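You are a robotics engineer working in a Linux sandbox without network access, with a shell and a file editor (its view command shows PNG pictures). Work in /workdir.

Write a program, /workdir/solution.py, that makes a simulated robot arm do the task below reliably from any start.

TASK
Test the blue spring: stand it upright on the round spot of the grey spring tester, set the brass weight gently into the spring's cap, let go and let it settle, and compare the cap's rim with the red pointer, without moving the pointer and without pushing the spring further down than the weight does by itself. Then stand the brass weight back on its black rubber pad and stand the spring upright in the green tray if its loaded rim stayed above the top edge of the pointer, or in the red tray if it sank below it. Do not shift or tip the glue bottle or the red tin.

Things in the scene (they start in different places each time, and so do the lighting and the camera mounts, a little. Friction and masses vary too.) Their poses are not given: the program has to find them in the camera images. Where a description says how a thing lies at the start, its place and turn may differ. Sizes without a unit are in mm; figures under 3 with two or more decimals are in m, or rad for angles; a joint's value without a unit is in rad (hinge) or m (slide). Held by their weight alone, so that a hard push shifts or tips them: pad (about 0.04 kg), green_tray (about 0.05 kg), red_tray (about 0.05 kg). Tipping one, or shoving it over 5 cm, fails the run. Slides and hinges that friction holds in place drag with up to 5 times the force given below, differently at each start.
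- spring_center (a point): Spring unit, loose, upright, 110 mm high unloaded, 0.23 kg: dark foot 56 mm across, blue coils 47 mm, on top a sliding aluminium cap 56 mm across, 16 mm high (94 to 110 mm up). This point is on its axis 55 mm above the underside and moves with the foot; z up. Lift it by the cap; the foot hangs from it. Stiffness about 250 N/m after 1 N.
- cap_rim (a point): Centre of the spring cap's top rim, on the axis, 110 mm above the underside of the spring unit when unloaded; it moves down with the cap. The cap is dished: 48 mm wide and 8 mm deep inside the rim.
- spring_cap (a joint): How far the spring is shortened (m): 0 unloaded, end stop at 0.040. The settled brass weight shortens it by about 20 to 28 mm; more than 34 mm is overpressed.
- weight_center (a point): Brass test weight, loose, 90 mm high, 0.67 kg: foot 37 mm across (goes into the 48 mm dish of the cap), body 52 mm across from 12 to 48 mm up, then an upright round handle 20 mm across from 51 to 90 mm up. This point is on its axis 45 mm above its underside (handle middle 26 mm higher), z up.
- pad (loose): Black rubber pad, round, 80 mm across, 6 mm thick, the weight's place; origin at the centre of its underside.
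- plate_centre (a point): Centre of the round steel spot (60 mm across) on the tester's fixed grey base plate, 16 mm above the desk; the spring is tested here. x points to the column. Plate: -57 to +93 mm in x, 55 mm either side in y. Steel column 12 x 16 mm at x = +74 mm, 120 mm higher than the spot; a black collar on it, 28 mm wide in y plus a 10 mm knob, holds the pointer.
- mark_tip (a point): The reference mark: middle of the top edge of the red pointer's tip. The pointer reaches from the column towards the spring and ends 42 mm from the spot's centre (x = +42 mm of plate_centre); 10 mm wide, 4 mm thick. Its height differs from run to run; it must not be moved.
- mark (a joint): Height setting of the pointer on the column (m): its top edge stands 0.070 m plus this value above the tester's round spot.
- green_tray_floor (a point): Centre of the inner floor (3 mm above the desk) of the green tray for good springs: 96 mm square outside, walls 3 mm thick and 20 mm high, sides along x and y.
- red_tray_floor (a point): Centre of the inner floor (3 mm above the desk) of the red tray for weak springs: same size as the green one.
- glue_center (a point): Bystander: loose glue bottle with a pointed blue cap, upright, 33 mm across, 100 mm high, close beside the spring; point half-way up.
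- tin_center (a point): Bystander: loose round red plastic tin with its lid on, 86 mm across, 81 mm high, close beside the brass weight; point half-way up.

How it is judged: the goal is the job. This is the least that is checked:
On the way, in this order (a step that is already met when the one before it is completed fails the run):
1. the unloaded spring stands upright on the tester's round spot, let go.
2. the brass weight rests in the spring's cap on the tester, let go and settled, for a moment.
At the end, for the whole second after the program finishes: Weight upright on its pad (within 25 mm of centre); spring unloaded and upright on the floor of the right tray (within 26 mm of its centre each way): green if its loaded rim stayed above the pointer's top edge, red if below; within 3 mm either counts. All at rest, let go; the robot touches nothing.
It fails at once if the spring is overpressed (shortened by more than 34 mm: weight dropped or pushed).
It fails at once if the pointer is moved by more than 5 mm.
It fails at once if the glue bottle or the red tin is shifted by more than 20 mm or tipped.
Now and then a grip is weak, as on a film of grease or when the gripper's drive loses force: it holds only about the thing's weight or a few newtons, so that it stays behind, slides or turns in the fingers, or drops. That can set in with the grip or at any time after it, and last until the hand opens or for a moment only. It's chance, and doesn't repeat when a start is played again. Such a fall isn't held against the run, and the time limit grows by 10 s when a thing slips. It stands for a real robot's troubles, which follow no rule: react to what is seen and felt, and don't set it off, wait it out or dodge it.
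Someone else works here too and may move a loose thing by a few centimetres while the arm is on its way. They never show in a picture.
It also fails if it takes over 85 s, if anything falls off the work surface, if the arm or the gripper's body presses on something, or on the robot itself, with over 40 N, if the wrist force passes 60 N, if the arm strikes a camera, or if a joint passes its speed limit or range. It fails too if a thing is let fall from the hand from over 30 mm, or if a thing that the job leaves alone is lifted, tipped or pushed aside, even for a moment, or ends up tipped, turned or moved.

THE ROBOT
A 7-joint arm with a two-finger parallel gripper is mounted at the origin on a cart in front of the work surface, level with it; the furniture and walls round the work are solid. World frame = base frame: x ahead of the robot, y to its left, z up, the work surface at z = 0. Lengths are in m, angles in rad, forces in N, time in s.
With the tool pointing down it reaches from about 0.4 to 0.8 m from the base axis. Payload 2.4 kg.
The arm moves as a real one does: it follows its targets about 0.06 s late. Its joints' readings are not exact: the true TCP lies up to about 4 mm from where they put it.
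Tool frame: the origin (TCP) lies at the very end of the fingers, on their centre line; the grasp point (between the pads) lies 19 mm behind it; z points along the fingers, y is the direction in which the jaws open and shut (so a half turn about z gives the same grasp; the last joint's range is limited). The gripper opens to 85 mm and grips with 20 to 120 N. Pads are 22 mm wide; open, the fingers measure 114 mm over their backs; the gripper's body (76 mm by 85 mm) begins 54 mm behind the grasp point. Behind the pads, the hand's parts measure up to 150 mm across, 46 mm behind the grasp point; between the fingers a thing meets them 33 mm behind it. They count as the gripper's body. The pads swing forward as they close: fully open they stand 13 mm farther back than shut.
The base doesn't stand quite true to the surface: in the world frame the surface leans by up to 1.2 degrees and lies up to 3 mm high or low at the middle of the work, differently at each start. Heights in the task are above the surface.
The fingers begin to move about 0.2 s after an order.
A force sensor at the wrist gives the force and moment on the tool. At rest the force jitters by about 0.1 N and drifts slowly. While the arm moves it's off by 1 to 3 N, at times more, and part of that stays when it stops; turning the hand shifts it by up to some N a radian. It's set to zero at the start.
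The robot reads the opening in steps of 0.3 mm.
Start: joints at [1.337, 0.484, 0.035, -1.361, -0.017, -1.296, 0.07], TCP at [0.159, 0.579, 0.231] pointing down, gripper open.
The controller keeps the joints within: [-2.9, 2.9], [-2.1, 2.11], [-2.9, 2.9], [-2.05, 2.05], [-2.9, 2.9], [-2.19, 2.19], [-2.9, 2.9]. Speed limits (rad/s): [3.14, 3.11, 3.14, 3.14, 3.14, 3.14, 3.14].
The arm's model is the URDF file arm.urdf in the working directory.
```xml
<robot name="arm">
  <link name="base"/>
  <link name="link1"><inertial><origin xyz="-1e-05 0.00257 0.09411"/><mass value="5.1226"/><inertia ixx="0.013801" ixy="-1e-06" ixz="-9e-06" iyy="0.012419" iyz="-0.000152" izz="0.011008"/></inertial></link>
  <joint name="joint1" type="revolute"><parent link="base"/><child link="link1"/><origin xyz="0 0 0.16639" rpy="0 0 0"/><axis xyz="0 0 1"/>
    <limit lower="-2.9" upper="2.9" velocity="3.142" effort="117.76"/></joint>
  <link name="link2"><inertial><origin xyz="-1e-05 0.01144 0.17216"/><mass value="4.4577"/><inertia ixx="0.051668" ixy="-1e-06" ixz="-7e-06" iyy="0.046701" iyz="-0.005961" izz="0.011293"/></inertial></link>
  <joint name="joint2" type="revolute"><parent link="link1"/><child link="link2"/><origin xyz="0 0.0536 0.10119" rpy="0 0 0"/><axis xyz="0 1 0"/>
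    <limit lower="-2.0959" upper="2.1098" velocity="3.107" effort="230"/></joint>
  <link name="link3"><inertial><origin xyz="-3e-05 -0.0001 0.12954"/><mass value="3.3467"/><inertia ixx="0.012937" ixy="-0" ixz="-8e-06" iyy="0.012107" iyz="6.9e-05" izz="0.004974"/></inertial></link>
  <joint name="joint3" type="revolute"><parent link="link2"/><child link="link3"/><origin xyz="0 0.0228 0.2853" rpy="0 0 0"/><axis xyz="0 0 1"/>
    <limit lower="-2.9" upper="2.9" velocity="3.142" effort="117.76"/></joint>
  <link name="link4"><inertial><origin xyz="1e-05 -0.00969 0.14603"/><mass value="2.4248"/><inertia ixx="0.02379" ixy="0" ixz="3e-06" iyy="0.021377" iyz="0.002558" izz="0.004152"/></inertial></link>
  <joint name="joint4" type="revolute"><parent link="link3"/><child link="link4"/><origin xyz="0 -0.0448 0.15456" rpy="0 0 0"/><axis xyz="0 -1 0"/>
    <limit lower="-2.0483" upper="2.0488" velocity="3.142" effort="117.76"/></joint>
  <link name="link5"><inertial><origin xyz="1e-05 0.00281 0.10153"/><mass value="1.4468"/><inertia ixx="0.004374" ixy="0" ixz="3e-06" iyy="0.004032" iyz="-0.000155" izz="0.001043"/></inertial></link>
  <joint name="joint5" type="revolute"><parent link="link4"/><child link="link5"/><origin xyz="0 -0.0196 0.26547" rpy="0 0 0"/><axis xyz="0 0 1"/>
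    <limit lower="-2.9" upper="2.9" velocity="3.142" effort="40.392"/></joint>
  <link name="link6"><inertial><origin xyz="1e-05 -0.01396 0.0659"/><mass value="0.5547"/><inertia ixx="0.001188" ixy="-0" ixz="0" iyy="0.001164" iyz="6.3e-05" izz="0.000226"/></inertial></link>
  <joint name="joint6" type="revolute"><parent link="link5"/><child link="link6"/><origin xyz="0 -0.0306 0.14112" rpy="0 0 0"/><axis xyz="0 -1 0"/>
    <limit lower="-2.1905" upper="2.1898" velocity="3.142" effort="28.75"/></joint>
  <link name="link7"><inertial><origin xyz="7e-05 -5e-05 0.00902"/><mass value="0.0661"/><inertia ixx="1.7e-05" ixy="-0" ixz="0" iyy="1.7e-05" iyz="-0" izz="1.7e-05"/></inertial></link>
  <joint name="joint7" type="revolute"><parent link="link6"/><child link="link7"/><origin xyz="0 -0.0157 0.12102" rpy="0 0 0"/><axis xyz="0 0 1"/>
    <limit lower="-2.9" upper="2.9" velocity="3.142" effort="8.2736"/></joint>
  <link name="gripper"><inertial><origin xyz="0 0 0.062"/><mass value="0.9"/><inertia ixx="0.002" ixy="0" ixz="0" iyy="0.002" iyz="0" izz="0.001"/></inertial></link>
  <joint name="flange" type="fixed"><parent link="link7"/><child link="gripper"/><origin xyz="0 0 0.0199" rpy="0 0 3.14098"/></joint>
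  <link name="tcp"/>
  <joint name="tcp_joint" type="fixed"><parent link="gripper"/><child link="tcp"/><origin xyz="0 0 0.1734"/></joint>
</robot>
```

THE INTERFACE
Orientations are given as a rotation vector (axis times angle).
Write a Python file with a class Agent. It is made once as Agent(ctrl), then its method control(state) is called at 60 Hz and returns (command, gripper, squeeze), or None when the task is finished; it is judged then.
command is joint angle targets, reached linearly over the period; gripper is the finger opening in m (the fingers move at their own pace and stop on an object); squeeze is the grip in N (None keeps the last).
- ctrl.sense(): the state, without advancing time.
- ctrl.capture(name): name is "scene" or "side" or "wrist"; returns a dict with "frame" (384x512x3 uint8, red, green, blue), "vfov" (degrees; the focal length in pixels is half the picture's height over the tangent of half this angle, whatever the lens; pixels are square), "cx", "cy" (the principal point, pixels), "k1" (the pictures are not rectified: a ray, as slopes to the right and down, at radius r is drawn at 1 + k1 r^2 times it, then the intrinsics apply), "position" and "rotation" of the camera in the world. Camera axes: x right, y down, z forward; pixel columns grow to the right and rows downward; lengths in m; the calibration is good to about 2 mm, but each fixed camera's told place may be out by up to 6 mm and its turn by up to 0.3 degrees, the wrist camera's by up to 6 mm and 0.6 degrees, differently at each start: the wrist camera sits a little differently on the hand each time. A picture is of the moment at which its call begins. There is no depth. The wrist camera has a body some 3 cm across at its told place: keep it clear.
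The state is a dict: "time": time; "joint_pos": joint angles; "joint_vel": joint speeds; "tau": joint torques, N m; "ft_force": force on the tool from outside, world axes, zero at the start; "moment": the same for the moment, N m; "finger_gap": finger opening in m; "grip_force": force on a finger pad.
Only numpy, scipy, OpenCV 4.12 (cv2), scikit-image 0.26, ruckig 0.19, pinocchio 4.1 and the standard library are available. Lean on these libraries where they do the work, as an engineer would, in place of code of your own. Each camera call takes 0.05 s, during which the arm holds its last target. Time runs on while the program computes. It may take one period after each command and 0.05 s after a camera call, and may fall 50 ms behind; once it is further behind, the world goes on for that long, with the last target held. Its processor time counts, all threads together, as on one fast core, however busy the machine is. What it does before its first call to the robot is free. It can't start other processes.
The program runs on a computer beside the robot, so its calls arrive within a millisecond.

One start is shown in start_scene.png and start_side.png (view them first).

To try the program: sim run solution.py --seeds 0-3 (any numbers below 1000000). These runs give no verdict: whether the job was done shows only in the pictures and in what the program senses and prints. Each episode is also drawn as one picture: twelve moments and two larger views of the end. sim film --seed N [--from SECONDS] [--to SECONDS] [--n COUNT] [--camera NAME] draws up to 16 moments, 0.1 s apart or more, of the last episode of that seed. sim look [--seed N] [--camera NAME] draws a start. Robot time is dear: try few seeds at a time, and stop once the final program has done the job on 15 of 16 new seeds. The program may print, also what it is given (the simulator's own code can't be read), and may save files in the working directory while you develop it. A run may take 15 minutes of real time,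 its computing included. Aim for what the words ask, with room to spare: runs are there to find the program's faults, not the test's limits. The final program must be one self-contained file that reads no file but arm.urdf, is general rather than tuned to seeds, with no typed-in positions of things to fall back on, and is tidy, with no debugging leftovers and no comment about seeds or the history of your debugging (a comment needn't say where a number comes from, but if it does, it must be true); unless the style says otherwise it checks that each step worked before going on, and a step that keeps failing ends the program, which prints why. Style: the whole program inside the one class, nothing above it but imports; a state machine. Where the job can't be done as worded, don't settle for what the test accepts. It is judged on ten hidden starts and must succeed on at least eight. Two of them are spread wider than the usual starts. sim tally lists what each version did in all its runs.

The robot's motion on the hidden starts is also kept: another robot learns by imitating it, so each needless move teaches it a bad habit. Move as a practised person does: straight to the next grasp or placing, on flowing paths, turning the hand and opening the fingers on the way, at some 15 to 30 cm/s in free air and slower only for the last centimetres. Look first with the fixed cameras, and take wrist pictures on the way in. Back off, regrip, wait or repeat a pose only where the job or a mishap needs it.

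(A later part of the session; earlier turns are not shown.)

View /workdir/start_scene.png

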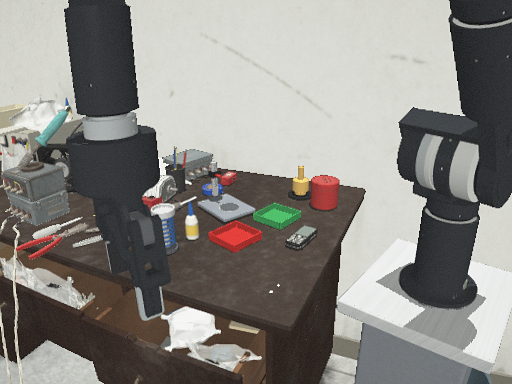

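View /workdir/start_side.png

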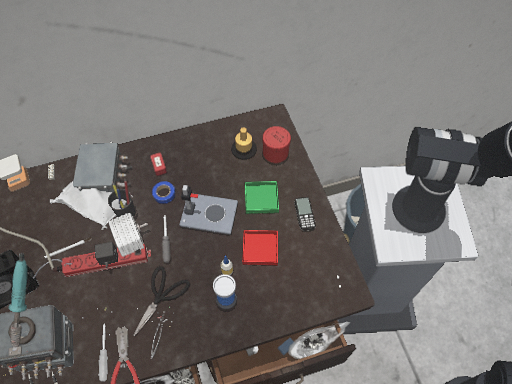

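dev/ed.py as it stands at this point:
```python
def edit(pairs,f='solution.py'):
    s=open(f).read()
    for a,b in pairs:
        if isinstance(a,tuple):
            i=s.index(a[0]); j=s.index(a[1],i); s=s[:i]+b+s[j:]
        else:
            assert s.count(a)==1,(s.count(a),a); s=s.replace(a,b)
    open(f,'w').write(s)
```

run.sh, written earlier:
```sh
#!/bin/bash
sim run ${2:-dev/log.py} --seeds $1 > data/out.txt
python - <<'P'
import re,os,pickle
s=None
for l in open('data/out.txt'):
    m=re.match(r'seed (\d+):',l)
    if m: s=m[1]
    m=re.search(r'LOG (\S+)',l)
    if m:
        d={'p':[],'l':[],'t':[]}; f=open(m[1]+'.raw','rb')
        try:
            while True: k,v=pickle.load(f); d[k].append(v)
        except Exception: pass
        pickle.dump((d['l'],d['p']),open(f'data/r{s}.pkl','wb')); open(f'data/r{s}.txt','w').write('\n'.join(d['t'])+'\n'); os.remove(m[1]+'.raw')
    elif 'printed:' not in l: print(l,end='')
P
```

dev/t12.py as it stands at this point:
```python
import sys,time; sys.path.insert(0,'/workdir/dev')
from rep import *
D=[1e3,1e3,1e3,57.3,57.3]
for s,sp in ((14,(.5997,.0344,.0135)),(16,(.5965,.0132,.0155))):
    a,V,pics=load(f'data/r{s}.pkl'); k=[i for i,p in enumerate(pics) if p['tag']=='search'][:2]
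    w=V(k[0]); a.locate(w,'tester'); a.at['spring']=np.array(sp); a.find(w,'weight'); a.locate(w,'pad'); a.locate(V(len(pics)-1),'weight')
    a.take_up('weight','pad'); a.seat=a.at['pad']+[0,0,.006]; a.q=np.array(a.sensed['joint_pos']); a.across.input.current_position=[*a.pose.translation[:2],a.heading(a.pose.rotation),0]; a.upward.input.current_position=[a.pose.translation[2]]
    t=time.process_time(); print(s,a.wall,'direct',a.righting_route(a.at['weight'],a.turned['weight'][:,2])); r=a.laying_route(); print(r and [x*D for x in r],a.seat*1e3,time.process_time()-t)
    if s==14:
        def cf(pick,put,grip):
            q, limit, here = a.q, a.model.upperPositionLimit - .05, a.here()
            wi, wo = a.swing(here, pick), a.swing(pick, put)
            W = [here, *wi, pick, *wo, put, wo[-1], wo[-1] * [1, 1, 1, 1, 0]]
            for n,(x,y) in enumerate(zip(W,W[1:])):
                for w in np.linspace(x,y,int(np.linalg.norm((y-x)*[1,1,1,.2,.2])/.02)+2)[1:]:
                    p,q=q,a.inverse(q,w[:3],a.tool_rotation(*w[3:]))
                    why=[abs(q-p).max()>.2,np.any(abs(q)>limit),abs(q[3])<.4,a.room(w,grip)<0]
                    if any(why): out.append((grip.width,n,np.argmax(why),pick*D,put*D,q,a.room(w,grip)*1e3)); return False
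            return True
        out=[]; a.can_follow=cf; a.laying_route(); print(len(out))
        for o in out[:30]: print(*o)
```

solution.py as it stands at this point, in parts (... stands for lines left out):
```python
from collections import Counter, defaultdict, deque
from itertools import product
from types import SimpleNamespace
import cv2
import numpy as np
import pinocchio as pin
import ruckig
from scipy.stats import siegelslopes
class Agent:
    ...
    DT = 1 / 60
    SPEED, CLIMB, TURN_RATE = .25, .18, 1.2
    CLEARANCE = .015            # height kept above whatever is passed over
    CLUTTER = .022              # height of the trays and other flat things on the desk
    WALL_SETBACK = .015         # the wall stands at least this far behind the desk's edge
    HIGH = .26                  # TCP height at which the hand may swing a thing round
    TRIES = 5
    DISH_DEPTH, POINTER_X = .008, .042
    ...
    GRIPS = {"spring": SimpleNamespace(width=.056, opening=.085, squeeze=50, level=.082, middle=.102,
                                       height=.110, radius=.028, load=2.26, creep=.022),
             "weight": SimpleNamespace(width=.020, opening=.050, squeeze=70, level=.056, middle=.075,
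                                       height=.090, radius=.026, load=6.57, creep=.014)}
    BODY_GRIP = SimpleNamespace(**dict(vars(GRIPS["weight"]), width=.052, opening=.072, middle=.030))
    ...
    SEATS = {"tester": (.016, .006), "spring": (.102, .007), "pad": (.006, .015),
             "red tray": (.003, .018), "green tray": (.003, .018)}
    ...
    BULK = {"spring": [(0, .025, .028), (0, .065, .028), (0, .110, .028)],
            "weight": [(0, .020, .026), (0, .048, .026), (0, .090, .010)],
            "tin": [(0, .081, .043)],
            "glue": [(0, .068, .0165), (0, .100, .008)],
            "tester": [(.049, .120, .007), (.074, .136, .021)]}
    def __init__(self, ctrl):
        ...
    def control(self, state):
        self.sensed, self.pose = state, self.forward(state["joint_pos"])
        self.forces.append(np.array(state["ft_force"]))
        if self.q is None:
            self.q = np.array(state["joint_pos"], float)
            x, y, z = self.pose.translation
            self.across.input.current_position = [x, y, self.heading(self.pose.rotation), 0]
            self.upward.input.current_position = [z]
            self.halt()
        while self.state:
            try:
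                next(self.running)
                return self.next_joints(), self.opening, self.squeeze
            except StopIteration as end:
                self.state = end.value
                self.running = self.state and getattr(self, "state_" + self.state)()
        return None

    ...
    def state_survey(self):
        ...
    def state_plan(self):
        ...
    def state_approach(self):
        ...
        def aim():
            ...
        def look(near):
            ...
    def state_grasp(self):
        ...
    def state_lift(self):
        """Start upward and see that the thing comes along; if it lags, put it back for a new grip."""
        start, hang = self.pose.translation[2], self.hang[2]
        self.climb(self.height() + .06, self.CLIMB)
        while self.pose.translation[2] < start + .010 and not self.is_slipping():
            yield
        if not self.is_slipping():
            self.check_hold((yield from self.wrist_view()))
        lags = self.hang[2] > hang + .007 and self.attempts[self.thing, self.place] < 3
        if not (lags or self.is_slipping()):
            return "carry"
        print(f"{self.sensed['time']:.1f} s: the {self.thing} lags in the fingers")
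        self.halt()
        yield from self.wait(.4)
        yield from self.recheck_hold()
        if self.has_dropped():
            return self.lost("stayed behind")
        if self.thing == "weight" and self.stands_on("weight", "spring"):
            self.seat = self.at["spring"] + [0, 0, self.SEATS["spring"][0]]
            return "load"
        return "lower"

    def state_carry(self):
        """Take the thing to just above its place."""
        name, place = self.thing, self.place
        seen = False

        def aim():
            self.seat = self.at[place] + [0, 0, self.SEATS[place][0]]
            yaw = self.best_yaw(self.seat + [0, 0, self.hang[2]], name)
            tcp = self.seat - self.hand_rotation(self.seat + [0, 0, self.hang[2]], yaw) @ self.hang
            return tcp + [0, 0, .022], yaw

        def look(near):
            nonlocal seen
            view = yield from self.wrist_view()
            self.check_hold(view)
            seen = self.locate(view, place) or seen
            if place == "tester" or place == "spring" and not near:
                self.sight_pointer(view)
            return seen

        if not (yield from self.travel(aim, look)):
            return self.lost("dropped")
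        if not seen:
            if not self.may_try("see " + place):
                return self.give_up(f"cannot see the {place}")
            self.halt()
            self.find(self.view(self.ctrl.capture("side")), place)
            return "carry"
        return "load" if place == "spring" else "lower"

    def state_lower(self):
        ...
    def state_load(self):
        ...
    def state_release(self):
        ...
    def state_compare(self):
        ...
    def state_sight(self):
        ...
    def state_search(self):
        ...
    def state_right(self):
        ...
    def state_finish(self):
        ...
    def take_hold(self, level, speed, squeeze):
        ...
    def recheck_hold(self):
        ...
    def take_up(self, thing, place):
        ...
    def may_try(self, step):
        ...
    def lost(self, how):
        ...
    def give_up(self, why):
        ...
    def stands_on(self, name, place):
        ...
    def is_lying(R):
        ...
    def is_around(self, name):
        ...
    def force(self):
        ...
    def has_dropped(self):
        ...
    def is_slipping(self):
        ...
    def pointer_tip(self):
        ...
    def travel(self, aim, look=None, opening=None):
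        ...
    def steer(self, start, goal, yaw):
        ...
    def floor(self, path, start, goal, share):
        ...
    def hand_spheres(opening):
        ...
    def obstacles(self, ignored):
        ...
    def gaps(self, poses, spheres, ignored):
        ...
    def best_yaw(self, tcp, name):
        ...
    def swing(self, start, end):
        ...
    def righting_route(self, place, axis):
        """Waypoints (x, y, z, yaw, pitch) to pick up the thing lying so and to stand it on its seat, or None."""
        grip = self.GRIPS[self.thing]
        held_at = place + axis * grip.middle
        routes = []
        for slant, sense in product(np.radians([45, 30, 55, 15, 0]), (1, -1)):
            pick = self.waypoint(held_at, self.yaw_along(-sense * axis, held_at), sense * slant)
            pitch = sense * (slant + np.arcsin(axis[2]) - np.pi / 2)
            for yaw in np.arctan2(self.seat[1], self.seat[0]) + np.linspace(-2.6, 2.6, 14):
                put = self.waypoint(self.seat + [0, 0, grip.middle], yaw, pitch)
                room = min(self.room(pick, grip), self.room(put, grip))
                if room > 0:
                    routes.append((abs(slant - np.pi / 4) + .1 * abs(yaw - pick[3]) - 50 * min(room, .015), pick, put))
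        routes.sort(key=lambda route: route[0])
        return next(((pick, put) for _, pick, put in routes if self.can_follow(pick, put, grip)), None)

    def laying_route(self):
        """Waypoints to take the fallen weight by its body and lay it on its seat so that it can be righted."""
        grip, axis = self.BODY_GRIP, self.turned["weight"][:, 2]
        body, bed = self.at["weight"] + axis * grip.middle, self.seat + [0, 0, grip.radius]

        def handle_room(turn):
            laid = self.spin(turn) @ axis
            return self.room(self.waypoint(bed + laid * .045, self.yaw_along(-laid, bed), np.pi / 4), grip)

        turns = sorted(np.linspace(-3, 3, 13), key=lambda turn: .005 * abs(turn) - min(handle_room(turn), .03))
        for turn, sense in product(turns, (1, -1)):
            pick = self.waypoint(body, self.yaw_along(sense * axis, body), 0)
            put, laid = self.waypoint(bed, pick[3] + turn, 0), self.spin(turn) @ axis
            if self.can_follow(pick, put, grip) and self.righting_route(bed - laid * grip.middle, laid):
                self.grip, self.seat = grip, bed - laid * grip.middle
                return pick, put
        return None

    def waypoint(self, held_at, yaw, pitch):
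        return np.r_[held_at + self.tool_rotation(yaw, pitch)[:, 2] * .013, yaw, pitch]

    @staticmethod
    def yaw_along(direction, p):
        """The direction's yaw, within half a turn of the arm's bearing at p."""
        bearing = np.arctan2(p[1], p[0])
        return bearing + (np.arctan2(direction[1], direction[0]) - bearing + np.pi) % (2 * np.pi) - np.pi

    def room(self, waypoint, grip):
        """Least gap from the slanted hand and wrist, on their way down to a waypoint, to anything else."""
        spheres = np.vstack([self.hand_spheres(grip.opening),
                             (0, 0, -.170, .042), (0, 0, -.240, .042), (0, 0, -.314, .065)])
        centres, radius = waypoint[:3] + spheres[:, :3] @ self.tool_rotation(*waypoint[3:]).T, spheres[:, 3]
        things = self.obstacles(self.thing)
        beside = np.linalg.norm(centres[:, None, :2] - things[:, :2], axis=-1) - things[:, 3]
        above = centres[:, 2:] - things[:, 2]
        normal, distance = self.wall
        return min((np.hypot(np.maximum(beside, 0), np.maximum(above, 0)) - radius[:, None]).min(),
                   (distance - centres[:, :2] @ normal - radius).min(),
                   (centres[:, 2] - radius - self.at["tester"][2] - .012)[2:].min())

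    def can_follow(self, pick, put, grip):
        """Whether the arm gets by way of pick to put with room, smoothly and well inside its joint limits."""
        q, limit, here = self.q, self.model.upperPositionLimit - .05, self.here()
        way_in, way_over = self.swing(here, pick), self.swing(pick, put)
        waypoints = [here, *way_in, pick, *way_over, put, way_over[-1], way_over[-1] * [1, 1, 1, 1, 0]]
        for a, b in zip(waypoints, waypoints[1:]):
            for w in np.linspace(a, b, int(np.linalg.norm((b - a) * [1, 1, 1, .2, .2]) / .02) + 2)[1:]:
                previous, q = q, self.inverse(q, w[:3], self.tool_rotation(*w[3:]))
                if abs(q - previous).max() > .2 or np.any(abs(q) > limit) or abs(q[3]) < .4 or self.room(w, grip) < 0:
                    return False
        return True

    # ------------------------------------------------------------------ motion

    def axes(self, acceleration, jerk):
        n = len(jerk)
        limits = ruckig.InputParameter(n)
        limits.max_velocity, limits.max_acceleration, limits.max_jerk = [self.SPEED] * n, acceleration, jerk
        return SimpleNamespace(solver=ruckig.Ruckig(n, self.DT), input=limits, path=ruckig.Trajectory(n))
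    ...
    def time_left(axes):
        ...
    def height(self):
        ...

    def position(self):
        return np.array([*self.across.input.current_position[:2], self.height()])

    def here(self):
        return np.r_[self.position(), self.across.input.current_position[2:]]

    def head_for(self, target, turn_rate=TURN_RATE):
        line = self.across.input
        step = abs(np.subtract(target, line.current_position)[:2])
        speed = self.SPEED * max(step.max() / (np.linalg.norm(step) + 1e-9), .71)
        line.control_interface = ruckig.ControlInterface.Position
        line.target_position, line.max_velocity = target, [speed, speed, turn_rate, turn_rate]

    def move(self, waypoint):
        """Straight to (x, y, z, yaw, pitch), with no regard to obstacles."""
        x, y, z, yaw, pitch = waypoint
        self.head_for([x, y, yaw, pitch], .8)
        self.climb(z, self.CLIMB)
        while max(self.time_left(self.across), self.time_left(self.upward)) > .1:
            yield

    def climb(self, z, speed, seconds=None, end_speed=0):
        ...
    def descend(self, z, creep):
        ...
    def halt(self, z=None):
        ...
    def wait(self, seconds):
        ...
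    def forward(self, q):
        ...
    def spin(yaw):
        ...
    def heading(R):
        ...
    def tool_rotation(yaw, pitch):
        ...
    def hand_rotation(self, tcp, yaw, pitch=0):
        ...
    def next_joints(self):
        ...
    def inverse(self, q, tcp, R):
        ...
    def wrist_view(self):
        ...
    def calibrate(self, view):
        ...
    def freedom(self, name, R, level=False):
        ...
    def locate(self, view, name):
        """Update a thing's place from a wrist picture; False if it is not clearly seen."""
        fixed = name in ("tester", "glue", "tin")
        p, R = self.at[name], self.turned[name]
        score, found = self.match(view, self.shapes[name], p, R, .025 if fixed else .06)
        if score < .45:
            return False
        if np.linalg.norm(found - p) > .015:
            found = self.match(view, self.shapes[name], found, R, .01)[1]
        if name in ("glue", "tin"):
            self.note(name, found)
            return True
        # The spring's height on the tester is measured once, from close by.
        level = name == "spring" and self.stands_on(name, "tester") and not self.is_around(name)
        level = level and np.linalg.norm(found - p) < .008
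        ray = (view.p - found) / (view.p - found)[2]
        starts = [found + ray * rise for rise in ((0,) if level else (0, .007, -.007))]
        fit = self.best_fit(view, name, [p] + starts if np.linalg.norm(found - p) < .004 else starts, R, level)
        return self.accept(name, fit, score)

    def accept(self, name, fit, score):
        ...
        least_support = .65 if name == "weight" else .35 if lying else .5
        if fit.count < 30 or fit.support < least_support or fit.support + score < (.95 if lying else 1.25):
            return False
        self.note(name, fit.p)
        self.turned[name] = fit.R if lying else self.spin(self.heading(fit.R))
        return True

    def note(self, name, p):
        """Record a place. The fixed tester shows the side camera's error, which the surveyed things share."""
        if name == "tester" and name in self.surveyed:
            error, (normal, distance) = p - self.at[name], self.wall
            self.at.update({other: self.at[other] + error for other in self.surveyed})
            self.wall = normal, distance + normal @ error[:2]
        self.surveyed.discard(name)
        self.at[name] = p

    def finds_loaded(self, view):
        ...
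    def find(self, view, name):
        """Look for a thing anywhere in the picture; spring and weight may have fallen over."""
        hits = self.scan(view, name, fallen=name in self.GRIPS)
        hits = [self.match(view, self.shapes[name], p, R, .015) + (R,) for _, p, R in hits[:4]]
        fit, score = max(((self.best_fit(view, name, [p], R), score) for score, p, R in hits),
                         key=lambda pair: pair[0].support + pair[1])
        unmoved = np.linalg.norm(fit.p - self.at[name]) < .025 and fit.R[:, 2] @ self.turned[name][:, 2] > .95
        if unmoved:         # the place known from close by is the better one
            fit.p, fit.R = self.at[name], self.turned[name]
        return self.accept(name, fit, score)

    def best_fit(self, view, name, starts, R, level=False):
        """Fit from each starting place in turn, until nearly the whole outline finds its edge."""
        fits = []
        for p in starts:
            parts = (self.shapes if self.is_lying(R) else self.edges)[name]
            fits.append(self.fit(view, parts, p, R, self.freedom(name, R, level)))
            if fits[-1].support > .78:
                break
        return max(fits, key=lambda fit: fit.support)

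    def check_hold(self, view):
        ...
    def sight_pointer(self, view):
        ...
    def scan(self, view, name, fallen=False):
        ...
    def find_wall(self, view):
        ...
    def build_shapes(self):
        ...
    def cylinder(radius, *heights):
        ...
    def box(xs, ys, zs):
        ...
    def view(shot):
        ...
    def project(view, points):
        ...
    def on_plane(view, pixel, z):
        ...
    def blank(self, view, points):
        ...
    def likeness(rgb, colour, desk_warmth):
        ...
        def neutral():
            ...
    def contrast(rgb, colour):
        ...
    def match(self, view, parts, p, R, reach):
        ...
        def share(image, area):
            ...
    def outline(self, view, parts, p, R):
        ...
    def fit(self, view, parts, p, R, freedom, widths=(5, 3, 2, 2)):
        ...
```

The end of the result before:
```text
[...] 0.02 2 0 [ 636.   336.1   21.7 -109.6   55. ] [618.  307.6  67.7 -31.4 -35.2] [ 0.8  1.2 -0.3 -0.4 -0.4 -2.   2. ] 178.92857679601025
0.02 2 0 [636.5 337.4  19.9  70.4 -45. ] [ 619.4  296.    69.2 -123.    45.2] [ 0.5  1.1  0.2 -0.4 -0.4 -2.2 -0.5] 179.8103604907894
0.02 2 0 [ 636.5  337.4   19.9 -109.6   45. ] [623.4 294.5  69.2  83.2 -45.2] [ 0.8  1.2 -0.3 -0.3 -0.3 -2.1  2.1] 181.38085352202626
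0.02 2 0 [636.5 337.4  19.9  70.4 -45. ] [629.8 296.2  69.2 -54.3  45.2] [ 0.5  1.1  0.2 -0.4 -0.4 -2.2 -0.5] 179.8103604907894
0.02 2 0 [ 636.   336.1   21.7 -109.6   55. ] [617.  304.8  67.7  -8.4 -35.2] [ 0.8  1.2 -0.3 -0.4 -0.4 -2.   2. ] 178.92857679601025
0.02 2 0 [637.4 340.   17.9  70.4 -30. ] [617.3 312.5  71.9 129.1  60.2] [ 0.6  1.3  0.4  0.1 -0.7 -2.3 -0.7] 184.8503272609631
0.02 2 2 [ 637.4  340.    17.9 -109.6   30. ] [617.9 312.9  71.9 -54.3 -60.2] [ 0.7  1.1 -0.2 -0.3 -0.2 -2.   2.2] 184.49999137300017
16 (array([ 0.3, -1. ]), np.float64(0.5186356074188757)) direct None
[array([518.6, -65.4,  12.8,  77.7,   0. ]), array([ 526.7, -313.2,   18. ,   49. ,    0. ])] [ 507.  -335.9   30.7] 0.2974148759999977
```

```bash
cd /workdir && sed -i 's/for o in out\[:30\]: print(\*o)/from collections import Counter; print(*Counter((o[0],o[1],int(o[2]),int(o[3][3]),int(o[3][4])) for o in out).items(),sep="\\n"); print(*[o for o in out if o[0]>.03],sep="\\n")/' dev/t12.py; python dev/t12.py | cut -c1-220
```

```text
14 (array([ 0.3, -1. ]), np.float64(0.5160670679548769)) direct None
None [624.5 303.7   3.3] 8.663119406
590
((0.02, 2, 0, 70, -45), 28)
((0.02, 2, 0, -109, 45), 28)
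((0.02, 2, 0, -109, 55), 28)
((0.02, 2, 0, 70, -30), 28)
((0.02, 2, 2, -109, 30), 28)
((0.02, 2, 2, 70, -15), 12)
((0.02, 2, 0, 70, -55), 28)
((0.02, 9, 2, 70, 0), 4)
((0.02, 7, 0, 70, 0), 4)
((0.02, 7, 2, 70, 0), 4)
((0.02, 2, 0, 41, -45), 28)
((0.02, 2, 2, -138, 45), 28)
((0.02, 2, 0, -138, 55), 28)
((0.02, 2, 0, 41, -30), 28)
((0.02, 2, 2, -138, 30), 28)
((0.02, 2, 0, 41, -15), 12)
((0.02, 2, 0, 41, -55), 28)
((0.02, 9, 2, 41, 0), 4)
((0.02, 7, 2, 41, 0), 4)
((0.02, 7, 0, 41, 0), 4)
((0.052, 9, 3, 99, 0), 4)
((0.052, 9, 3, -80, 0), 3)
((0.02, 2, 0, 13, -45), 14)
((0.02, 2, 0, 193, 45), 14)
((0.02, 2, 0, 193, 55), 14)
((0.02, 2, 2, 193, 30), 14)
((0.02, 2, 0, 13, -30), 14)
((0.02, 2, 0, 13, -15), 6)
((0.02, 2, 0, 13, -55), 14)
((0.02, 9, 2, 13, 0), 2)
((0.02, 7, 0, 13, 0), 3)
((0.02, 7, 2, 13, 0), 1)
((0.052, 7, 1, -80, 0), 4)
((0.02, 2, 1, -15, -45), 14)
((0.02, 2, 0, 164, 45), 14)
((0.02, 2, 0, 164, 55), 14)
((0.02, 2, 0, 164, 30), 14)
((0.02, 2, 2, -15, -30), 14)
((0.02, 2, 2, -15, -15), 6)
((0.02, 2, 0, -15, -55), 14)
((0.02, 9, 2, -15, 0), 1)
((0.02, 7, 2, -15, 0), 1)
((0.02, 7, 0, -15, 0), 4)
((0.052, 7, 1, 99, 0), 3)
(0.052, 9, np.int64(3), array([588.1, 177.4,  11.3,  99.1,   0. ]), array([624.5, 303.7,  16.3,  99.1,   0. ]), array([ 0.4,  0.9,  0.1, -1.2, -0.1, -1.1, -1.1]), np.float64(-3.75832728230472))
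(0.052, 9, np.int64(3), array([588.1, 177.4,  11.3, -80.9,   0. ]), array([624.5, 303.7,  16.3, -80.9,   0. ]), array([ 0.6,  0.9, -0.1, -1.2,  0.1, -1.1,  1.8]), np.float64(-3.75832728230472))
(0.052, 7, np.int64(1), array([588.1, 177.4,  11.3, -80.9,   0. ]), array([ 624.5,  303.7,   16.3, -166.9,    0. ]), array([ 0.6,  0.7, -0.4, -0.9,  0.2, -1.5,  2.9]), np.float64(183.04687393058708))
(0.052, 7, np.int64(1), array([588.1, 177.4,  11.3, -80.9,   0. ]), array([ 624.5,  303.7,   16.3, -195.5,    0. ]), array([ 0.6,  0.7, -0.4, -1. ,  0.2, -1.5,  2.9]), np.float64(181.7016230857485))
(0.052, 9, np.int64(3), array([588.1, 177.4,  11.3,  99.1,   0. ]), array([624.5, 303.7,  16.3, -44.2,   0. ]), array([ 0.6,  0.9, -0.2, -1.2,  0.2, -1. ,  1.2]), np.float64(-3.8556792971027356))
(0.052, 7, np.int64(1), array([588.1, 177.4,  11.3, -80.9,   0. ]), array([ 624.5,  303.7,   16.3, -224.2,    0. ]), array([ 0.6,  0.7, -0.4, -1. ,  0.2, -1.5,  2.9]), np.float64(180.9895068436503))
(0.052, 9, np.int64(3), array([588.1, 177.4,  11.3,  99.1,   0. ]), array([624.5, 303.7,  16.3, -72.8,   0. ]), array([ 0.6,  0.9, -0.2, -1.1,  0.2, -1.1,  1.6]), np.float64(-3.857347469774862))
(0.052, 7, np.int64(1), array([588.1, 177.4,  11.3, -80.9,   0. ]), array([ 624.5,  303.7,   16.3, -252.8,    0. ]), array([ 0.6,  0.7, -0.4, -1. ,  0.3, -1.5,  2.9]), np.float64(177.2120471009228))
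(0.052, 9, np.int64(3), array([588.1, 177.4,  11.3,  99.1,   0. ]), array([624.5, 303.7,  16.3, 127.7,   0. ]), array([ 0.4,  0.8,  0.2, -1.3, -0.2, -1.1, -1.6]), np.float64(-1.053472204529879))
(0.052, 9, np.int64(3), array([588.1, 177.4,  11.3, -80.9,   0. ]), array([624.5, 303.7,  16.3, -52.3,   0. ]), array([ 0.5,  0.9, -0.1, -1.2,  0.1, -1.1,  1.4]), np.float64(-1.0534722045298581))
(0.052, 7, np.int64(1), array([588.1, 177.4,  11.3,  99.1,   0. ]), array([624.5, 303.7,  16.3, 271. ,   0. ]), array([ 0.2,  0.6,  0.5, -1.2, -0.2, -1.4, -2.9]), np.float64(182.58758162845427))
(0.052, 9, np.int64(3), array([588.1, 177.4,  11.3, -80.9,   0. ]), array([624.5, 303.7,  16.3,  91. ,   0. ]), array([ 0.3,  0.8,  0.3, -1.3, -0.2, -1.1, -0.9]), np.float64(-3.0251414187254975))
(0.052, 7, np.int64(1), array([588.1, 177.4,  11.3,  99.1,   0. ]), array([624.5, 303.7,  16.3, 213.7,   0. ]), array([ 0.2,  0.6,  0.5, -1.1, -0.3, -1.5, -2.9]), np.float64(187.24285246741948))
(0.052, 7, np.int64(1), array([588.1, 177.4,  11.3,  99.1,   0. ]), array([624.5, 303.7,  16.3, 242.3,   0. ]), array([ 0.2,  0.6,  0.5, -1.1, -0.3, -1.5, -2.9]), np.float64(183.67908609011587))
16 (array([ 0.3, -1. ]), np.float64(0.5186356074188757)) direct None
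[array([518.6, -65.4,  12.8,  77.7,   0. ]), array([ 526.7, -313.2,   18. ,   49. ,    0. ])] [ 507.  -335.9   30.7] 0.2500841929999993
```

```bash
cd /workdir && python - <<'E'
import sys,re; sys.path.insert(0,'dev')
from ed import edit
edit([
(("        routes = []\n","    def waypoint("),'''        for slant, sense in product(np.radians([45, 30, 55, 15, 0]), (1, -1)):
            pick = self.waypoint(held_at, self.yaw_along(-sense * axis, held_at), sense * slant)
            pitch = sense * (slant + np.arcsin(axis[2]) - np.pi / 2)
            puts = [self.waypoint(self.seat + [0, 0, grip.middle], yaw, pitch)
                    for yaw in np.arctan2(self.seat[1], self.seat[0]) + np.linspace(-2.6, 2.6, 14)]
            puts.sort(key=lambda put: .002 * abs(put[3] - pick[3]) - min(self.room(put, grip), .015))
            if route := self.first_route(pick, puts, grip):
                return route
        return None

    def laying_route(self):
        """Waypoints to take the fallen weight by its body and lay it, turned in place or on its seat, so that
        it can be righted; or None."""
        grip, axis = self.BODY_GRIP, self.turned["weight"][:, 2]
        body = self.at["weight"] + axis * grip.middle

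        def awkwardness(option):
            bed, turn = option
            laid = self.spin(turn) @ axis
            handle = self.waypoint(bed + laid * .045, self.yaw_along(-laid, bed), np.pi / 4)
            return .003 * abs(turn) - min(self.room(handle, self.grip), .02)

        options = product((body, self.seat + [0, 0, grip.radius]), np.linspace(-3, 3, 13))
        for (bed, turn), sense in product(sorted(options, key=awkwardness), (1, -1)):
            pick, laid = self.waypoint(body, self.yaw_along(sense * axis, body), 0), self.spin(turn) @ axis
            route = self.first_route(pick, [self.waypoint(bed, pick[3] + turn, 0)], grip)
            if route and self.righting_route(bed - laid * grip.middle, laid):
                self.grip, self.seat = grip, bed - laid * grip.middle
                return route
        return None

    def first_route(self, pick, puts, grip):
        """The pick and the first of the puts that the arm can go through from here, or None."""
        puts = [put for put in puts if min(self.room(pick, grip), self.room(put, grip)) > .003]
        here = self.here()
        q = self.follow(self.q, [here, *self.swing(here, pick), pick], grip) if puts else None
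        for put in puts if q is not None else ():
            over = self.swing(pick, put)
            if self.follow(q, [pick, *over, put, over[-1], over[-1] * [1, 1, 1, 1, 0]], grip) is not None:
                return pick, put
        return None

'''),
(("    def can_follow(self","    # ------------------------------------------------------------------ motion"),'''    def follow(self, q, waypoints, grip):
        """The joints at the last waypoint, if the way has room and is smooth and well inside the joint limits."""
        limit = self.model.upperPositionLimit - .05
        for a, b in zip(waypoints, waypoints[1:]):
            for w in np.linspace(a, b, int(np.linalg.norm((b - a) * [1, 1, 1, .2, .2]) / .02) + 2)[1:]:
                previous, q = q, self.inverse(q, w[:3], self.tool_rotation(*w[3:]))
                if abs(q - previous).max() > .2 or np.any(abs(q) > limit) or abs(q[3]) < .4 or self.room(w, grip) < 0:
                    return None
        return q

'''),
("""        things = self.obstacles(self.thing)
        beside""","""        trays = [[*self.at[name] + [0, 0, .020], .055] for name in ("red tray", "green tray") if name != self.place]
        things = np.vstack([self.obstacles(self.thing), trays])
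        beside"""),
])
E
sed -i '/if s==14:/,$d' dev/t12.py; python dev/t12.py; dev/run.sh 16 dev/drop.py; sed -n '/search/,$p' data/r16.txt
```

```text
14 (array([ 0.3, -1. ]), np.float64(0.5160670679548769)) direct None
[array([588.1, 177.4,  11.3,  99.1,   0. ]), array([588.1, 177.4,  11.3,  13.1,   0. ])] [558.9 170.6  24.5] 0.6801647849999997
16 (array([ 0.3, -1. ]), np.float64(0.5186356074188757)) direct None
[array([518.6, -65.4,  12.8,  77.7,   0. ]), array([ 526.7, -313.2,   18. ,   20.4,    0. ])] [ 498.6 -323.7   30.7] 0.7524864079999998
seed 16: ran (63.0 s, 1.68 s of it while the program computed)
  peaks (forces smoothed over 0.04 s; joint_speed as a share of its limit): {'wrist_N': 18.46, 'joint_speed': 0.41}; upsets: ['green_tray was moved 20 mm at 5.9 s']
    drop ('weight', 'spring') 11.42
    12.0 s: the weight dropped
    giving up: cannot see the tester
seed 16 drawn, picture: /workdir/pics/film_54_16.png
1 run
12.02 [13] search weight spring [570.5 -96.6 201.5] yaw 55 F [0.4 2.6 0.2]
12.47 [13]   move [580.1 -40.  220.   54.4   0. ]
12.83 [13]   move [580.1 -40.  220.   54.4   0. ]
13.05 [14]   locate weight False [595.2  13.7  93.5] d [0. 0. 0.] m0.47 f0.13/16
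13.05 [15]   find spring False [595.2  13.7  15.5] [0. 0. 1.] f0.16/33
13.05 [15]   locate spring True [596.4  13.2  15.5] d [ 1.2 -0.6 -0. ] m0.62 f0.87/310
13.05 [15]   find weight True [554.5 -91.9  26.3] [-0.5  0.9  0. ] f0.95/148
13.05 [15]   locate spring True [596.4  13.2  15.5] d [ 0. -0. -0.] m0.65 f0.87/310
13.05 [15]   locate weight True [554.5 -91.9  26.5] d [0.  0.  0.2] m0.90 f0.95/148
13.05 [15]   locate pad False [ 525.8 -313.3    1. ] d [0. 0. 0.] m0.00 
13.05 [15]   locate tin False [ 419.8 -289.2    1. ] d [0. 0. 0.] m0.06 
13.05 [15] right weight pad [580.7 -40.2 221.1] yaw 54 F [ 0.1  0.1 -0. ]
14.17 [16]   locate weight True [554.6 -91.7  26.6] d [0.  0.1 0. ] m0.91 f0.95/142
14.17 [16]   move [534.3 -51.7 260.   51.8   0. ]
14.94 [16]   move [534.3 -51.7 260.   51.8   0. ]
14.94 [16]   move [541. -65. 260. 117.   0.]
16.66 [16]   move [541. -65. 260. 117.   0.]
16.66 [16]   move [541.  -65.   58.7 117.    0. ]
19.59 [16]   move [541. -65. 260. 117.   0.]
21.19 [16]   move [541. -65. 260. 117.   0.]
21.19 [16]   move [ 501.7 -219.9  260.    31.     0. ]
23.36 [16]   move [ 525.9 -313.3  260.    31.     0. ]
24.21 [16]   move [ 525.9 -313.3   50.3   31.     0. ]
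25.61 [16] lower weight pad [ 525.6 -311.9   53.3] yaw 31 F [-0.1 -0.3 -8.1]
26.79 [16] release weight pad [ 526.1 -313.4   21.8] yaw 31 F [-1.8  3.   7.6]
27.21 [16] search weight pad [ 526.2 -313.7   21.4] yaw 31 F [0. 0. 0.]
27.66 [16]   move [ 525.9 -313.3  220.    31.     0. ]
28.99 [16]   move [ 525.9 -313.3  220.    31.     0. ]
29.21 [17]   locate weight False [596.4  13.2  93.5] d [0. 0. 0.] m0.00 
29.21 [18]   find spring False [596.4  13.2  15.5] [0. 0. 1.] f0.08/8
29.21 [18]   locate spring False [596.4  13.2  15.5] d [0. 0. 0.] m0.00 
29.21 [18]   find spring True [603.2  -5.1  -0.3] [ 0. -0.  1.] f0.16/15
29.21 [18]   find weight True [ 500.4 -328.9   34.4] [0.9 0.5 0. ] f0.97/132
29.21 [18]   locate spring False [603.2  -5.1  -0.3] d [0. 0. 0.] m0.00 
29.21 [18]   locate weight True [ 500.3 -329.2   34.3] d [-0.1 -0.3 -0.1] m0.91 f1.00/141
29.21 [18]   locate pad False [ 525.8 -313.3    1. ] d [0. 0. 0.] m0.11 
29.21 [18]   locate tin True [ 421.1 -285.6    1. ] d [1.3 3.6 0. ] m0.90 
29.21 [18] right weight pad [ 526.  -313.4  221.3] yaw 31 F [-0.2  0.   0.3]
30.57 [19]   locate weight True [ 501.1 -329.5   34.4] d [ 0.7 -0.4  0.1] m0.93 f0.99/140
30.57 [19]   move [ 539.1 -306.3  260.    62.1    0. ]
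31.13 [19]   move [ 515.8 -216.2  260.    62.1    0. ]
31.88 [19]   move [ 535.7 -211.1  260.  -149.4   45. ]
36.78 [19]   move [ 557.7 -296.   260.  -149.4   45. ]
37.52 [19]   move [ 557.7 -296.    70.5 -149.4   45. ]
40.43 [19]   move [ 557.7 -296.   260.  -149.4   45. ]
41.97 [19]   move [ 535.7 -211.1  260.  -149.4   45. ]
42.70 [19]   move [ 511.8 -217.3  260.  -179.8  -44.7]
45.03 [19]   move [ 537.  -314.8  260.  -179.8  -44.7]
45.80 [19]   move [ 537.  -314.8  102.5 -179.8  -44.7]
46.92 [19] lower weight pad [ 537.1 -314.2  105.1] yaw -180 F [ 0.   0.3 -6.9]
47.93 [19] release weight pad [ 536.9 -315.3   74.6] yaw -180 F [-1.4  0.2  1.6]
48.32 [19] search weight pad [ 537.5 -314.1   74.4] yaw -180 F [0. 0. 0.]
48.77 [19]   move [ 537.  -314.8  260.  -179.8  -44.7]
50.03 [19]   move [ 537.  -314.8  260.  -179.8    0. ]
51.60 [20]   locate weight False [603.2  -5.1  77.7] d [0. 0. 0.] m0.00 
51.60 [21]   find spring True [606.8  29.6   3. ] [0. 0. 1.] f0.30/60
51.60 [21]   find weight True [ 526.1 -314.2    9. ] [0. 0. 1.] f0.31/37
51.60 [21]   locate spring True [602.9  22.6  10.1] d [-3.9 -7.   7.1] m0.69 f0.71/103
51.60 [21]   locate weight True [ 526.7 -314.    13.7] d [0.6 0.2 4.6] m0.85 f0.98/85
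51.60 [21]   locate pad False [ 525.8 -313.3    1. ] d [0. 0. 0.] m0.00 
51.60 [21]   locate tin True [ 428.  -283.1    1. ] d [6.9 2.5 0. ] m0.81 
51.60 [21] approach spring tester [ 537.6 -314.5  259.8] yaw -180 F [ 0.2 -0.  -0.4]
53.70 [22]   locate spring True [596.3  15.3  16.4] d [-6.6 -7.3  6.2] m0.81 f0.80/272
53.70 [22]   locate glue False [564.2 278.3   1. ] d [0. 0. 0.] m0.00 
54.25 [23]   locate spring True [596.   14.5  16.4] d [-0.3 -0.9 -0. ] m0.85 f0.83/299
54.32 [23] grasp spring tester [594.8  12.9 151.9] yaw -36 F [-0.4 -0.9 -0.9]
55.20 [23] lift spring tester [595.8  14.5  98.7] yaw -36 F [-1.6  0.1  0.1]
55.52 [24]   hold True [-0.3 -0.3 83.7] f0.83/210
55.52 [24] carry spring tester [594.6  14.5 113.8] yaw -36 F [ 0.8 -1.6 -4.6]
56.07 [25]   hold True [-0.4 -0.4 83.7] f0.85/214
56.07 [25]   locate tester False [594.6  13.9   0. ] d [0. 0. 0.] m0.62 f0.24/41
56.07 [25]   sight True [ 43.   -2.  105.8] 0.62 m0.86 f1.00/65
56.33 [26]   hold True [-0.4 -0.3 83.7] f0.84/212
56.33 [26]   locate tester False [594.6  13.9   0. ] d [0. 0. 0.] m0.63 f0.21/35
56.33 [26]   sight True [ 43.   -2.  105.8] 0.50 m0.83 f0.98/64
56.60 [27]   hold True [-0.4 -0.3 83.7] f0.84/213
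56.60 [27]   locate tester False [594.6  13.9   0. ] d [0. 0. 0.] m0.63 f0.22/36
56.60 [27]   sight True [ 43.1  -2.  105.8] 0.45 m0.88 f0.98/64
56.85 [28]   find tester True [594.6  13.9   0. ] [ 0. -0.  1.] f0.31/47
57.04 [29]   hold True [-0.5 -0.3 83.7] f0.84/212
57.04 [29]   locate tester False [594.6  13.9   0. ] d [0. 0. 0.] m0.63 f0.22/36
57.04 [29]   sight True [ 43.1  -2.  105.8] 0.43 m0.85 f0.98/63
57.31 [30]   hold True [-0.5 -0.3 83.8] f0.85/214
57.31 [30]   locate tester False [594.6  13.9   0. ] d [0. 0. 0.] m0.63 f0.21/35
57.31 [30]   sight True [ 43.1  -2.  105.8] 0.41 m0.83 f0.98/63
57.58 [31]   hold True [-0.5 -0.3 83.8] f0.84/212
57.58 [31]   locate tester False [594.6  13.9   0. ] d [0. 0. 0.] m0.63 f0.21/35
57.58 [31]   sight True [ 43.1  -2.  105.8] 0.40 m0.84 f1.00/64
57.83 [32]   find tester True [594.6  13.9   0. ] [ 0. -0.  1.] f0.31/47
58.05 [33]   hold True [-0.5 -0.3 83.8] f0.84/213
58.05 [33]   locate tester False [594.6  13.9   0. ] d [0. 0. 0.] m0.63 f0.22/36
58.05 [33]   sight True [ 43.1  -2.  105.7] 0.39 m0.84 f1.00/64
58.32 [34]   hold True [-0.5 -0.3 83.7] f0.84/213
58.32 [34]   locate tester False [594.6  13.9   0. ] d [0. 0. 0.] m0.63 f0.21/35
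58.32 [34]   sight True [ 43.2  -2.  105.7] 0.39 m0.85 f1.00/64
58.58 [35]   hold True [-0.5 -0.3 83.8] f0.84/212
58.58 [35]   locate tester False [594.6  13.9   0. ] d [0. 0. 0.] m0.63 f0.22/36
58.58 [35]   sight True [ 43.2  -2.  105.7] 0.38 m0.83 f0.98/64
58.83 [36]   find tester True [594.6  13.9   0. ] [ 0. -0.  1.] f0.37/55
59.04 [37]   hold True [-0.5 -0.4 83.8] f0.84/213
59.04 [37]   locate tester False [594.6  13.9   0. ] d [0. 0. 0.] m0.63 f0.23/37
59.04 [37]   sight True [ 43.2  -2.  105.7] 0.38 m0.85 f1.00/64
59.31 [38]   hold True [-0.5 -0.3 83.7] f0.84/212
59.31 [38]   locate tester False [594.6  13.9   0. ] d [0. 0. 0.] m0.63 f0.22/36
59.31 [38]   sight True [ 43.2  -2.  105.7] 0.37 m0.83 f1.00/64
59.58 [39]   hold True [-0.5 -0.3 83.7] f0.84/213
59.58 [39]   locate tester False [594.6  13.9   0. ] d [0. 0. 0.] m0.63 f0.22/36
59.58 [39]   sight True [ 43.2  -2.  105.7] 0.37 m0.84 f1.00/64
59.83 [40]   find tester True [594.6  13.9   0. ] [ 0. -0.  1.] f0.30/45
59.98 [41]   hold True [-0.4 -0.3 83.7] f0.84/213
59.98 [41]   locate tester False [594.6  13.9   0. ] d [0. 0. 0.] m0.63 f0.22/36
59.98 [41]   sight True [ 43.2  -2.  105.7] 0.37 m0.84 f1.00/64
60.24 [42]   hold True [-0.5 -0.3 83.8] f0.84/212
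60.24 [42]   locate tester False [594.6  13.9   0. ] d [0. 0. 0.] m0.61 f0.19/30
60.24 [42]   sight True [ 43.2  -2.  105.7] 0.37 m0.84 f1.00/64
60.51 [43]   hold True [-0.4 -0.3 83.7] f0.84/213
60.51 [43]   locate tester False [594.6  13.9   0. ] d [0. 0. 0.] m0.63 f0.21/35
60.51 [43]   sight True [ 43.2  -2.  105.7] 0.37 m0.87 f1.00/64
60.76 [44]   find tester True [594.6  13.9   0. ] [ 0. -0.  1.] f0.71/107
60.92 [45]   hold True [-0.5 -0.3 83.7] f0.84/213
60.92 [45]   locate tester False [594.6  13.9   0. ] d [0. 0. 0.] m0.63 f0.21/34
60.92 [45]   sight True [ 43.2  -2.  105.7] 0.37 m0.84 f0.98/64
61.18 [46]   hold True [-0.4 -0.3 83.7] f0.83/211
61.18 [46]   locate tester False [594.6  13.9   0. ] d [0. 0. 0.] m0.63 f0.21/35
61.18 [46]   sight True [ 43.2  -2.  105.7] 0.36 m0.87 f0.98/64
61.45 [47]   hold True [-0.4 -0.3 83.7] f0.83/211
61.45 [47]   locate tester False [594.6  13.9   0. ] d [0. 0. 0.] m0.63 f0.22/36
61.45 [47]   sight True [ 43.2  -2.  105.7] 0.36 m0.84 f1.00/64
61.70 [47] None spring tester [594.8  13.4 121.7] yaw -36 F [-0.5 -0.1 -2.5]
```

```bash
cd /workdir && python - <<'E'
import sys,re; sys.path.insert(0,'dev')
from ed import edit
edit([
("[p] + starts if np.linalg.norm(found - p) < .004 else starts","[p] + starts if np.linalg.norm(found - p) < .015 else starts + [p]"),
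(("        return self.accept(name, fit, score)\n\n    def accept","    def note("),'''        if not self.is_sound(name, fit, score):
            return False
        self.note(name, fit.p, fit.R)
        return True

    def is_sound(self, name, fit, score):
        """Whether colours and edges agree well enough with a fit."""
        lying = self.is_lying(fit.R)
        least_support = .65 if name == "weight" else .35 if lying else .5
        return fit.count >= 30 and fit.support >= least_support and fit.support + score >= (.95 if lying else 1.25)

'''),
("def note(self, name, p):","def note(self, name, p, R):"),
("self.note(name, found)","self.note(name, found, R)"),
("""        self.at[name] = p

""","""        self.at[name], self.turned[name] = p, R if self.is_lying(R) else self.spin(self.heading(R))

"""),
(("        unmoved = np.linalg","    def best_fit("),'''        if not self.is_sound(name, fit, score):
            return False
        known = self.on_plane(view, self.project(view, self.at[name]), fit.p[2])
        if np.linalg.norm(fit.p - known) > .025 or fit.R[:, 2] @ self.turned[name][:, 2] < .95:
            self.note(name, fit.p, fit.R)       # else it has not moved, and the place seen from close by is better
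        return True

'''),
("""        name, place = self.thing, self.place
        seen = False
""","""        name, place = self.thing, self.place
        seen = place == "tester" and place not in self.surveyed
"""),
("""            self.halt()
            self.find(self.view(self.ctrl.capture("side")), place)
""","""            x, y, z, yaw, _ = self.here()
            yield from self.travel(lambda: (np.array([x, y - np.copysign(.08, y), z + .04]), yaw))
            self.find(self.view(self.ctrl.capture("side")), place)
"""),
("def head_for(self, target, turn_rate=TURN_RATE):","def head_for(self, target):"),
("[speed, speed, turn_rate, turn_rate]","[speed, speed, self.TURN_RATE, self.TURN_RATE]"),
("self.head_for([x, y, yaw, pitch], .8)","self.head_for([x, y, yaw, pitch])"),
])
E
dev/run.sh 14 dev/drop.py; sed -n '/search/,$p' data/r14.txt | grep -v -e sight -e hold
```

```text
seed 14: ran (64.52 s, 1.25 s of it while the program computed)
  peaks (forces smoothed over 0.04 s; joint_speed as a share of its limit): {'wrist_N': 15.25, 'joint_speed': 0.6}
    drop ('weight', 'spring') 12.02
    12.6 s: the weight dropped
    spring shortened by 23.0 mm, rim -4.3 mm from the pointer: red tray
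seed 14 drawn, picture: /workdir/pics/film_55_14.png
1 run
12.60 [13] search weight spring [604.8  44.8 203.9] yaw 41 F [ 0.8 -2.3 -0.4]
13.05 [13]   move [603.   36.2 220.   40.6   0. ]
13.15 [13]   move [603.   36.2 220.   40.6   0. ]
13.37 [14]   locate weight False [600.5  36.7  91.5] d [0. 0. 0.] m0.00 
13.37 [15]   find spring True [600.5  36.7  13.5] [ 0. -0.  1.] f0.28/55
13.37 [15]   find weight True [590.5 147.7  24.5] [-0.1  1.  -0. ] f0.43/64
13.37 [15]   locate spring True [600.   33.5  13.5] d [-0.5 -3.2  0. ] m0.72 f0.80/274
13.37 [15]   locate weight True [590.4 147.7  24.4] d [-0.1  0.  -0. ] m0.93 f1.00/149
13.37 [15]   locate pad True [624.4 304.   -2.7] d [-0.   1.9 -1.7] m0.82 f0.94/64
13.37 [15]   locate tin True [526.2 283.5  -1.1] d [-1.1  4.7  0. ] m0.87 
13.37 [15] right weight pad [603.   36.3 219.4] yaw 41 F [-0.1  0.1 -0.3]
14.80 [16]   locate weight True [590.7 147.7  24.4] d [ 0.3  0.  -0. ] m0.92 f0.98/145
14.80 [16]   move [584.1 192.3 260.   41.1   0. ]
15.49 [16]   move [584.1 192.3 260.   41.1   0. ]
15.49 [16]   move [586.4 177.4 260.   98.2   0. ]
16.71 [16]   move [586.4 177.4 260.   98.2   0. ]
16.71 [16]   move [586.4 177.4  56.2  98.2   0. ]
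19.66 [16]   move [586.4 177.4 260.   98.2   0. ]
21.27 [16]   move [586.4 177.4 260.   98.2   0. ]
21.27 [16]   move [586.3 177.4 260.   40.9   0. ]
22.49 [16]   move [586.3 177.4 260.   40.9   0. ]
22.49 [16]   move [586.3 177.4  41.5  40.9   0. ]
23.94 [16] lower weight pad [585.3 177.3  44.2] yaw 41 F [ 0.6  0.2 -7.2]
25.23 [16] release weight pad [586.6 177.4  11.4] yaw 41 F [-4.  0.  8.]
25.64 [16] search weight pad [586.7 177.3  10.9] yaw 41 F [0. 0. 0.]
26.09 [16]   move [586.3 177.4 220.   40.9   0. ]
27.49 [16]   move [586.3 177.4 220.   40.9   0. ]
27.71 [17]   locate weight False [600.   33.5  91.5] d [0. 0. 0.] m0.01 
27.71 [18]   find spring True [600.   33.5  13.5] [ 0. -0.  1.] f0.23/42
27.71 [18]   find weight True [564.  157.8  24.4] [ 0.8  0.7 -0. ] f0.24/31
27.71 [18]   locate spring True [600.1  33.4  13.5] d [ 0.1 -0.1 -0. ] m0.80 f0.78/142
27.71 [18]   locate weight True [562.6 158.2  24.2] d [-1.4  0.4 -0.2] m0.90 f0.95/128
27.71 [18]   locate pad True [624.6 302.2  -0.6] d [ 0.1 -1.8  2.2] m0.85 f0.82/98
27.71 [18]   locate tin True [532.7 276.   -1.1] d [ 6.4 -7.5  0. ] m0.87 
27.71 [18] right weight pad [586.5 177.4 221.3] yaw 41 F [ 0.2 -0.1  0.1]
28.47 [19]   locate weight True [562.6 158.1  23.9] d [ 0.  -0.2 -0.2] m0.92 f0.97/139
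28.47 [19]   move [596.7 187.6 260.   40.4   0. ]
29.13 [19]   move [596.7 187.6 260.   40.4   0. ]
29.13 [19]   move [616.9 204.8 260.   40.7 -15. ]
29.87 [19]   move [616.9 204.8 260.   40.7 -15. ]
29.87 [19]   move [616.9 204.8  55.5  40.7 -15. ]
32.87 [19]   move [616.9 204.8 260.   40.7 -15. ]
34.48 [19]   move [616.9 204.8 260.   40.7 -15. ]
34.48 [19]   move [616.4 312.3 260.  129.   75.7]
36.32 [19]   move [616.4 312.3 260.  129.   75.7]
36.32 [19]   move [616.4 312.3 107.  129.   75.7]
37.40 [19] lower weight pad [616.  312.3 108.8] yaw 129 F [ 0.6 -0.4 -7.9]
38.70 [19] release weight pad [616.3 312.3  75.4] yaw 129 F [ 0.  -0.4 -2.1]
39.08 [19] search weight pad [616.5 312.5  76.1] yaw 129 F [0. 0. 0.]
39.53 [19]   move [616.4 312.3 260.  129.   75.7]
40.80 [19]   move [616.4 312.3 260.  129.    0. ]
42.63 [20]   locate weight False [600.1  33.4  91.5] d [0. 0. 0.] m0.00 
42.63 [21]   find spring False [600.1  33.4  13.5] [ 0. -0.  1.] f0.30/36
42.63 [21]   locate spring False [600.1  33.4  13.5] d [0. 0. 0.] m0.01 
42.63 [21]   find spring False [600.1  33.4  13.5] [ 0. -0.  1.] f0.20/19
42.63 [21]   find weight True [624.5 302.4   3.9] [0. 0. 1.] f0.27/32
42.63 [21]   move [536.4 272.3 260.  129.    0. ]
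43.89 [22]   locate weight False [600.1  33.4  91.5] d [0. 0. 0.] m0.00 
43.89 [23]   find spring False [600.1  33.4  13.5] [ 0. -0.  1.] f0.31/38
43.89 [23]   locate spring False [600.1  33.4  13.5] d [0. 0. 0.] m0.64 f0.36/62
43.89 [23]   find spring False [600.1  33.4  13.5] [ 0. -0.  1.] f0.34/33
43.89 [23]   move [536.4 162.3 260.  129.    0. ]
45.34 [24]   locate weight False [600.1  33.4  91.5] d [0. 0. 0.] m0.00 
45.34 [25]   find spring True [600.1  33.4  13.5] [ 0. -0.  1.] f0.17/30
45.34 [25]   locate spring True [601.2  31.7  13.5] d [ 1.1 -1.8  0. ] m0.85 f0.65/162
45.34 [25]   locate weight True [617.4 307.    3.7] d [-7.1  4.6 -0.2] m0.91 f1.00/91
45.34 [25]   locate pad False [624.6 302.2  -0.6] d [0. 0. 0.] m0.01 
45.34 [25]   locate tin True [527.5 278.   -1.1] d [-5.2  2.   0. ] m0.85 
45.34 [25] approach weight spring [536.4 162.9 259.8] yaw 129 F [-0.1  0.5  0.2]
46.35 [26]   locate weight True [617.6 308.    4.5] d [0.1 1.  0.7] m0.94 f1.00/110
46.35 [26]   locate tin True [531.9 280.2  -1.1] d [4.3 2.2 0. ] m0.87 
47.07 [27]   locate weight True [618.4 308.1   3.4] d [ 0.8  0.  -1. ] m0.89 f0.99/123
47.13 [27] grasp weight spring [614.4 302.6 110.6] yaw 44 F [-0.5  0.3 -1.6]
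48.12 [27] lift weight spring [618.5 307.9  58.9] yaw 44 F [-0.1  0.2 -1.1]
48.43 [28] carry weight spring [615.7 307.   74.1] yaw 44 F [-1.1  0.1 -9.4]
49.47 [29]   locate spring True [600.   33.2  13.5] d [-1.2  1.5 -0. ] m0.74 f0.74/143
49.83 [30]   locate spring True [600.   33.2  13.5] d [ 0. -0.  0.] m0.53 f0.73/99
49.90 [30] load weight spring [601.9  34.2 196.8] yaw 43 F [ 0.  -1.4 -6.9]
52.13 [30] release weight spring [600.6  33.2 150.8] yaw 43 F [ 0.1  0.5 -0.5]
52.50 [31]   locate weight True [600.4  33.1  92.5] d [ 0.3  0.  -1.2] m0.85 f0.94/126
52.50 [31] compare weight pad [600.6  33.2 151.3] yaw 43 F [-0.  -0.  -0.1]
53.37 [32]   locate weight True [600.4  33.1  92.4] d [-0. -0. -0.] m0.89 f1.00/143
53.37 [32] grasp weight pad [600.5  33.2 151.4] yaw 43 F [-0.2 -0.1 -0.3]
53.88 [32] lift weight pad [600.6  33.3 151.4] yaw 43 F [-0.6  0.  -0.1]
54.18 [33] carry weight pad [598.3  33.2 164.3] yaw 43 F [-0.1  0.4 -7. ]
55.25 [34]   locate pad True [624.1 303.1  -4.3] d [-0.4  0.9 -3.7] m0.88 f0.81/97
55.62 [35]   locate pad True [624.5 302.7  -3.3] d [ 0.4 -0.5  1.1] m0.65 f0.89/75
55.68 [35] lower weight pad [620.4 301.8  98.1] yaw 43 F [ 0.1  1.9 -7.6]
56.92 [35] release weight pad [624.6 302.6  62.2] yaw 43 F [-0.9  0.5  3.2]
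57.30 [36]   locate weight True [624.6 302.6   2.8] d [-0.1 -0.2  0.1] m0.94 f0.99/131
57.30 [36] approach spring red tray [624.6 302.3  61.8] yaw 43 F [-0.   0.1 -0.1]
58.37 [37]   locate spring True [600.1  33.   13.5] d [ 0.1 -0.2 -0. ] m0.57 f0.78/71
58.37 [37]   locate glue False [ 551.5 -209.7   -0. ] d [0. 0. 0.] m0.00 
58.73 [38]   locate spring True [600.1  33.3  13.5] d [-0.1  0.3  0. ] m0.79 f0.91/328
58.80 [38] grasp spring red tray [602.4  35.4 147.9] yaw 43 F [ 0.5 -1.3  0.8]
59.63 [38] lift spring red tray [600.2  33.3  95.2] yaw 43 F [-0.6  0.4  0.4]
59.93 [39] carry spring red tray [597.7  33.1 108.5] yaw 43 F [-0.3  0.6 -3.8]
60.62 [40]   locate red tray True [451.3 159.6  -3.8] d [ 0.1 -1.4 -2.8] m0.91 f1.00/77
60.95 [41]   locate red tray True [451.8 159.2  -3.2] d [ 0.4 -0.4  0.6] m0.81 f1.00/86
61.02 [41] lower spring red tray [454.3 156.5 122.8] yaw 42 F [-1.5  0.2 -1.6]
62.22 [41] release spring red tray [452.5 159.3  79.2] yaw 42 F [0.1 0.4 0.7]
62.60 [42]   locate spring True [452.2 159.3  -1.3] d [ 0.3 -0.   1.7] m0.82 f0.81/293
62.60 [42] finish spring red tray [452.5 159.1  79.1] yaw 42 F [-0.   0.1 -0. ]
63.22 [42] None spring red tray [452.9 159.4 129.8] yaw 42 F [-0.5  0.4  1.3]
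```

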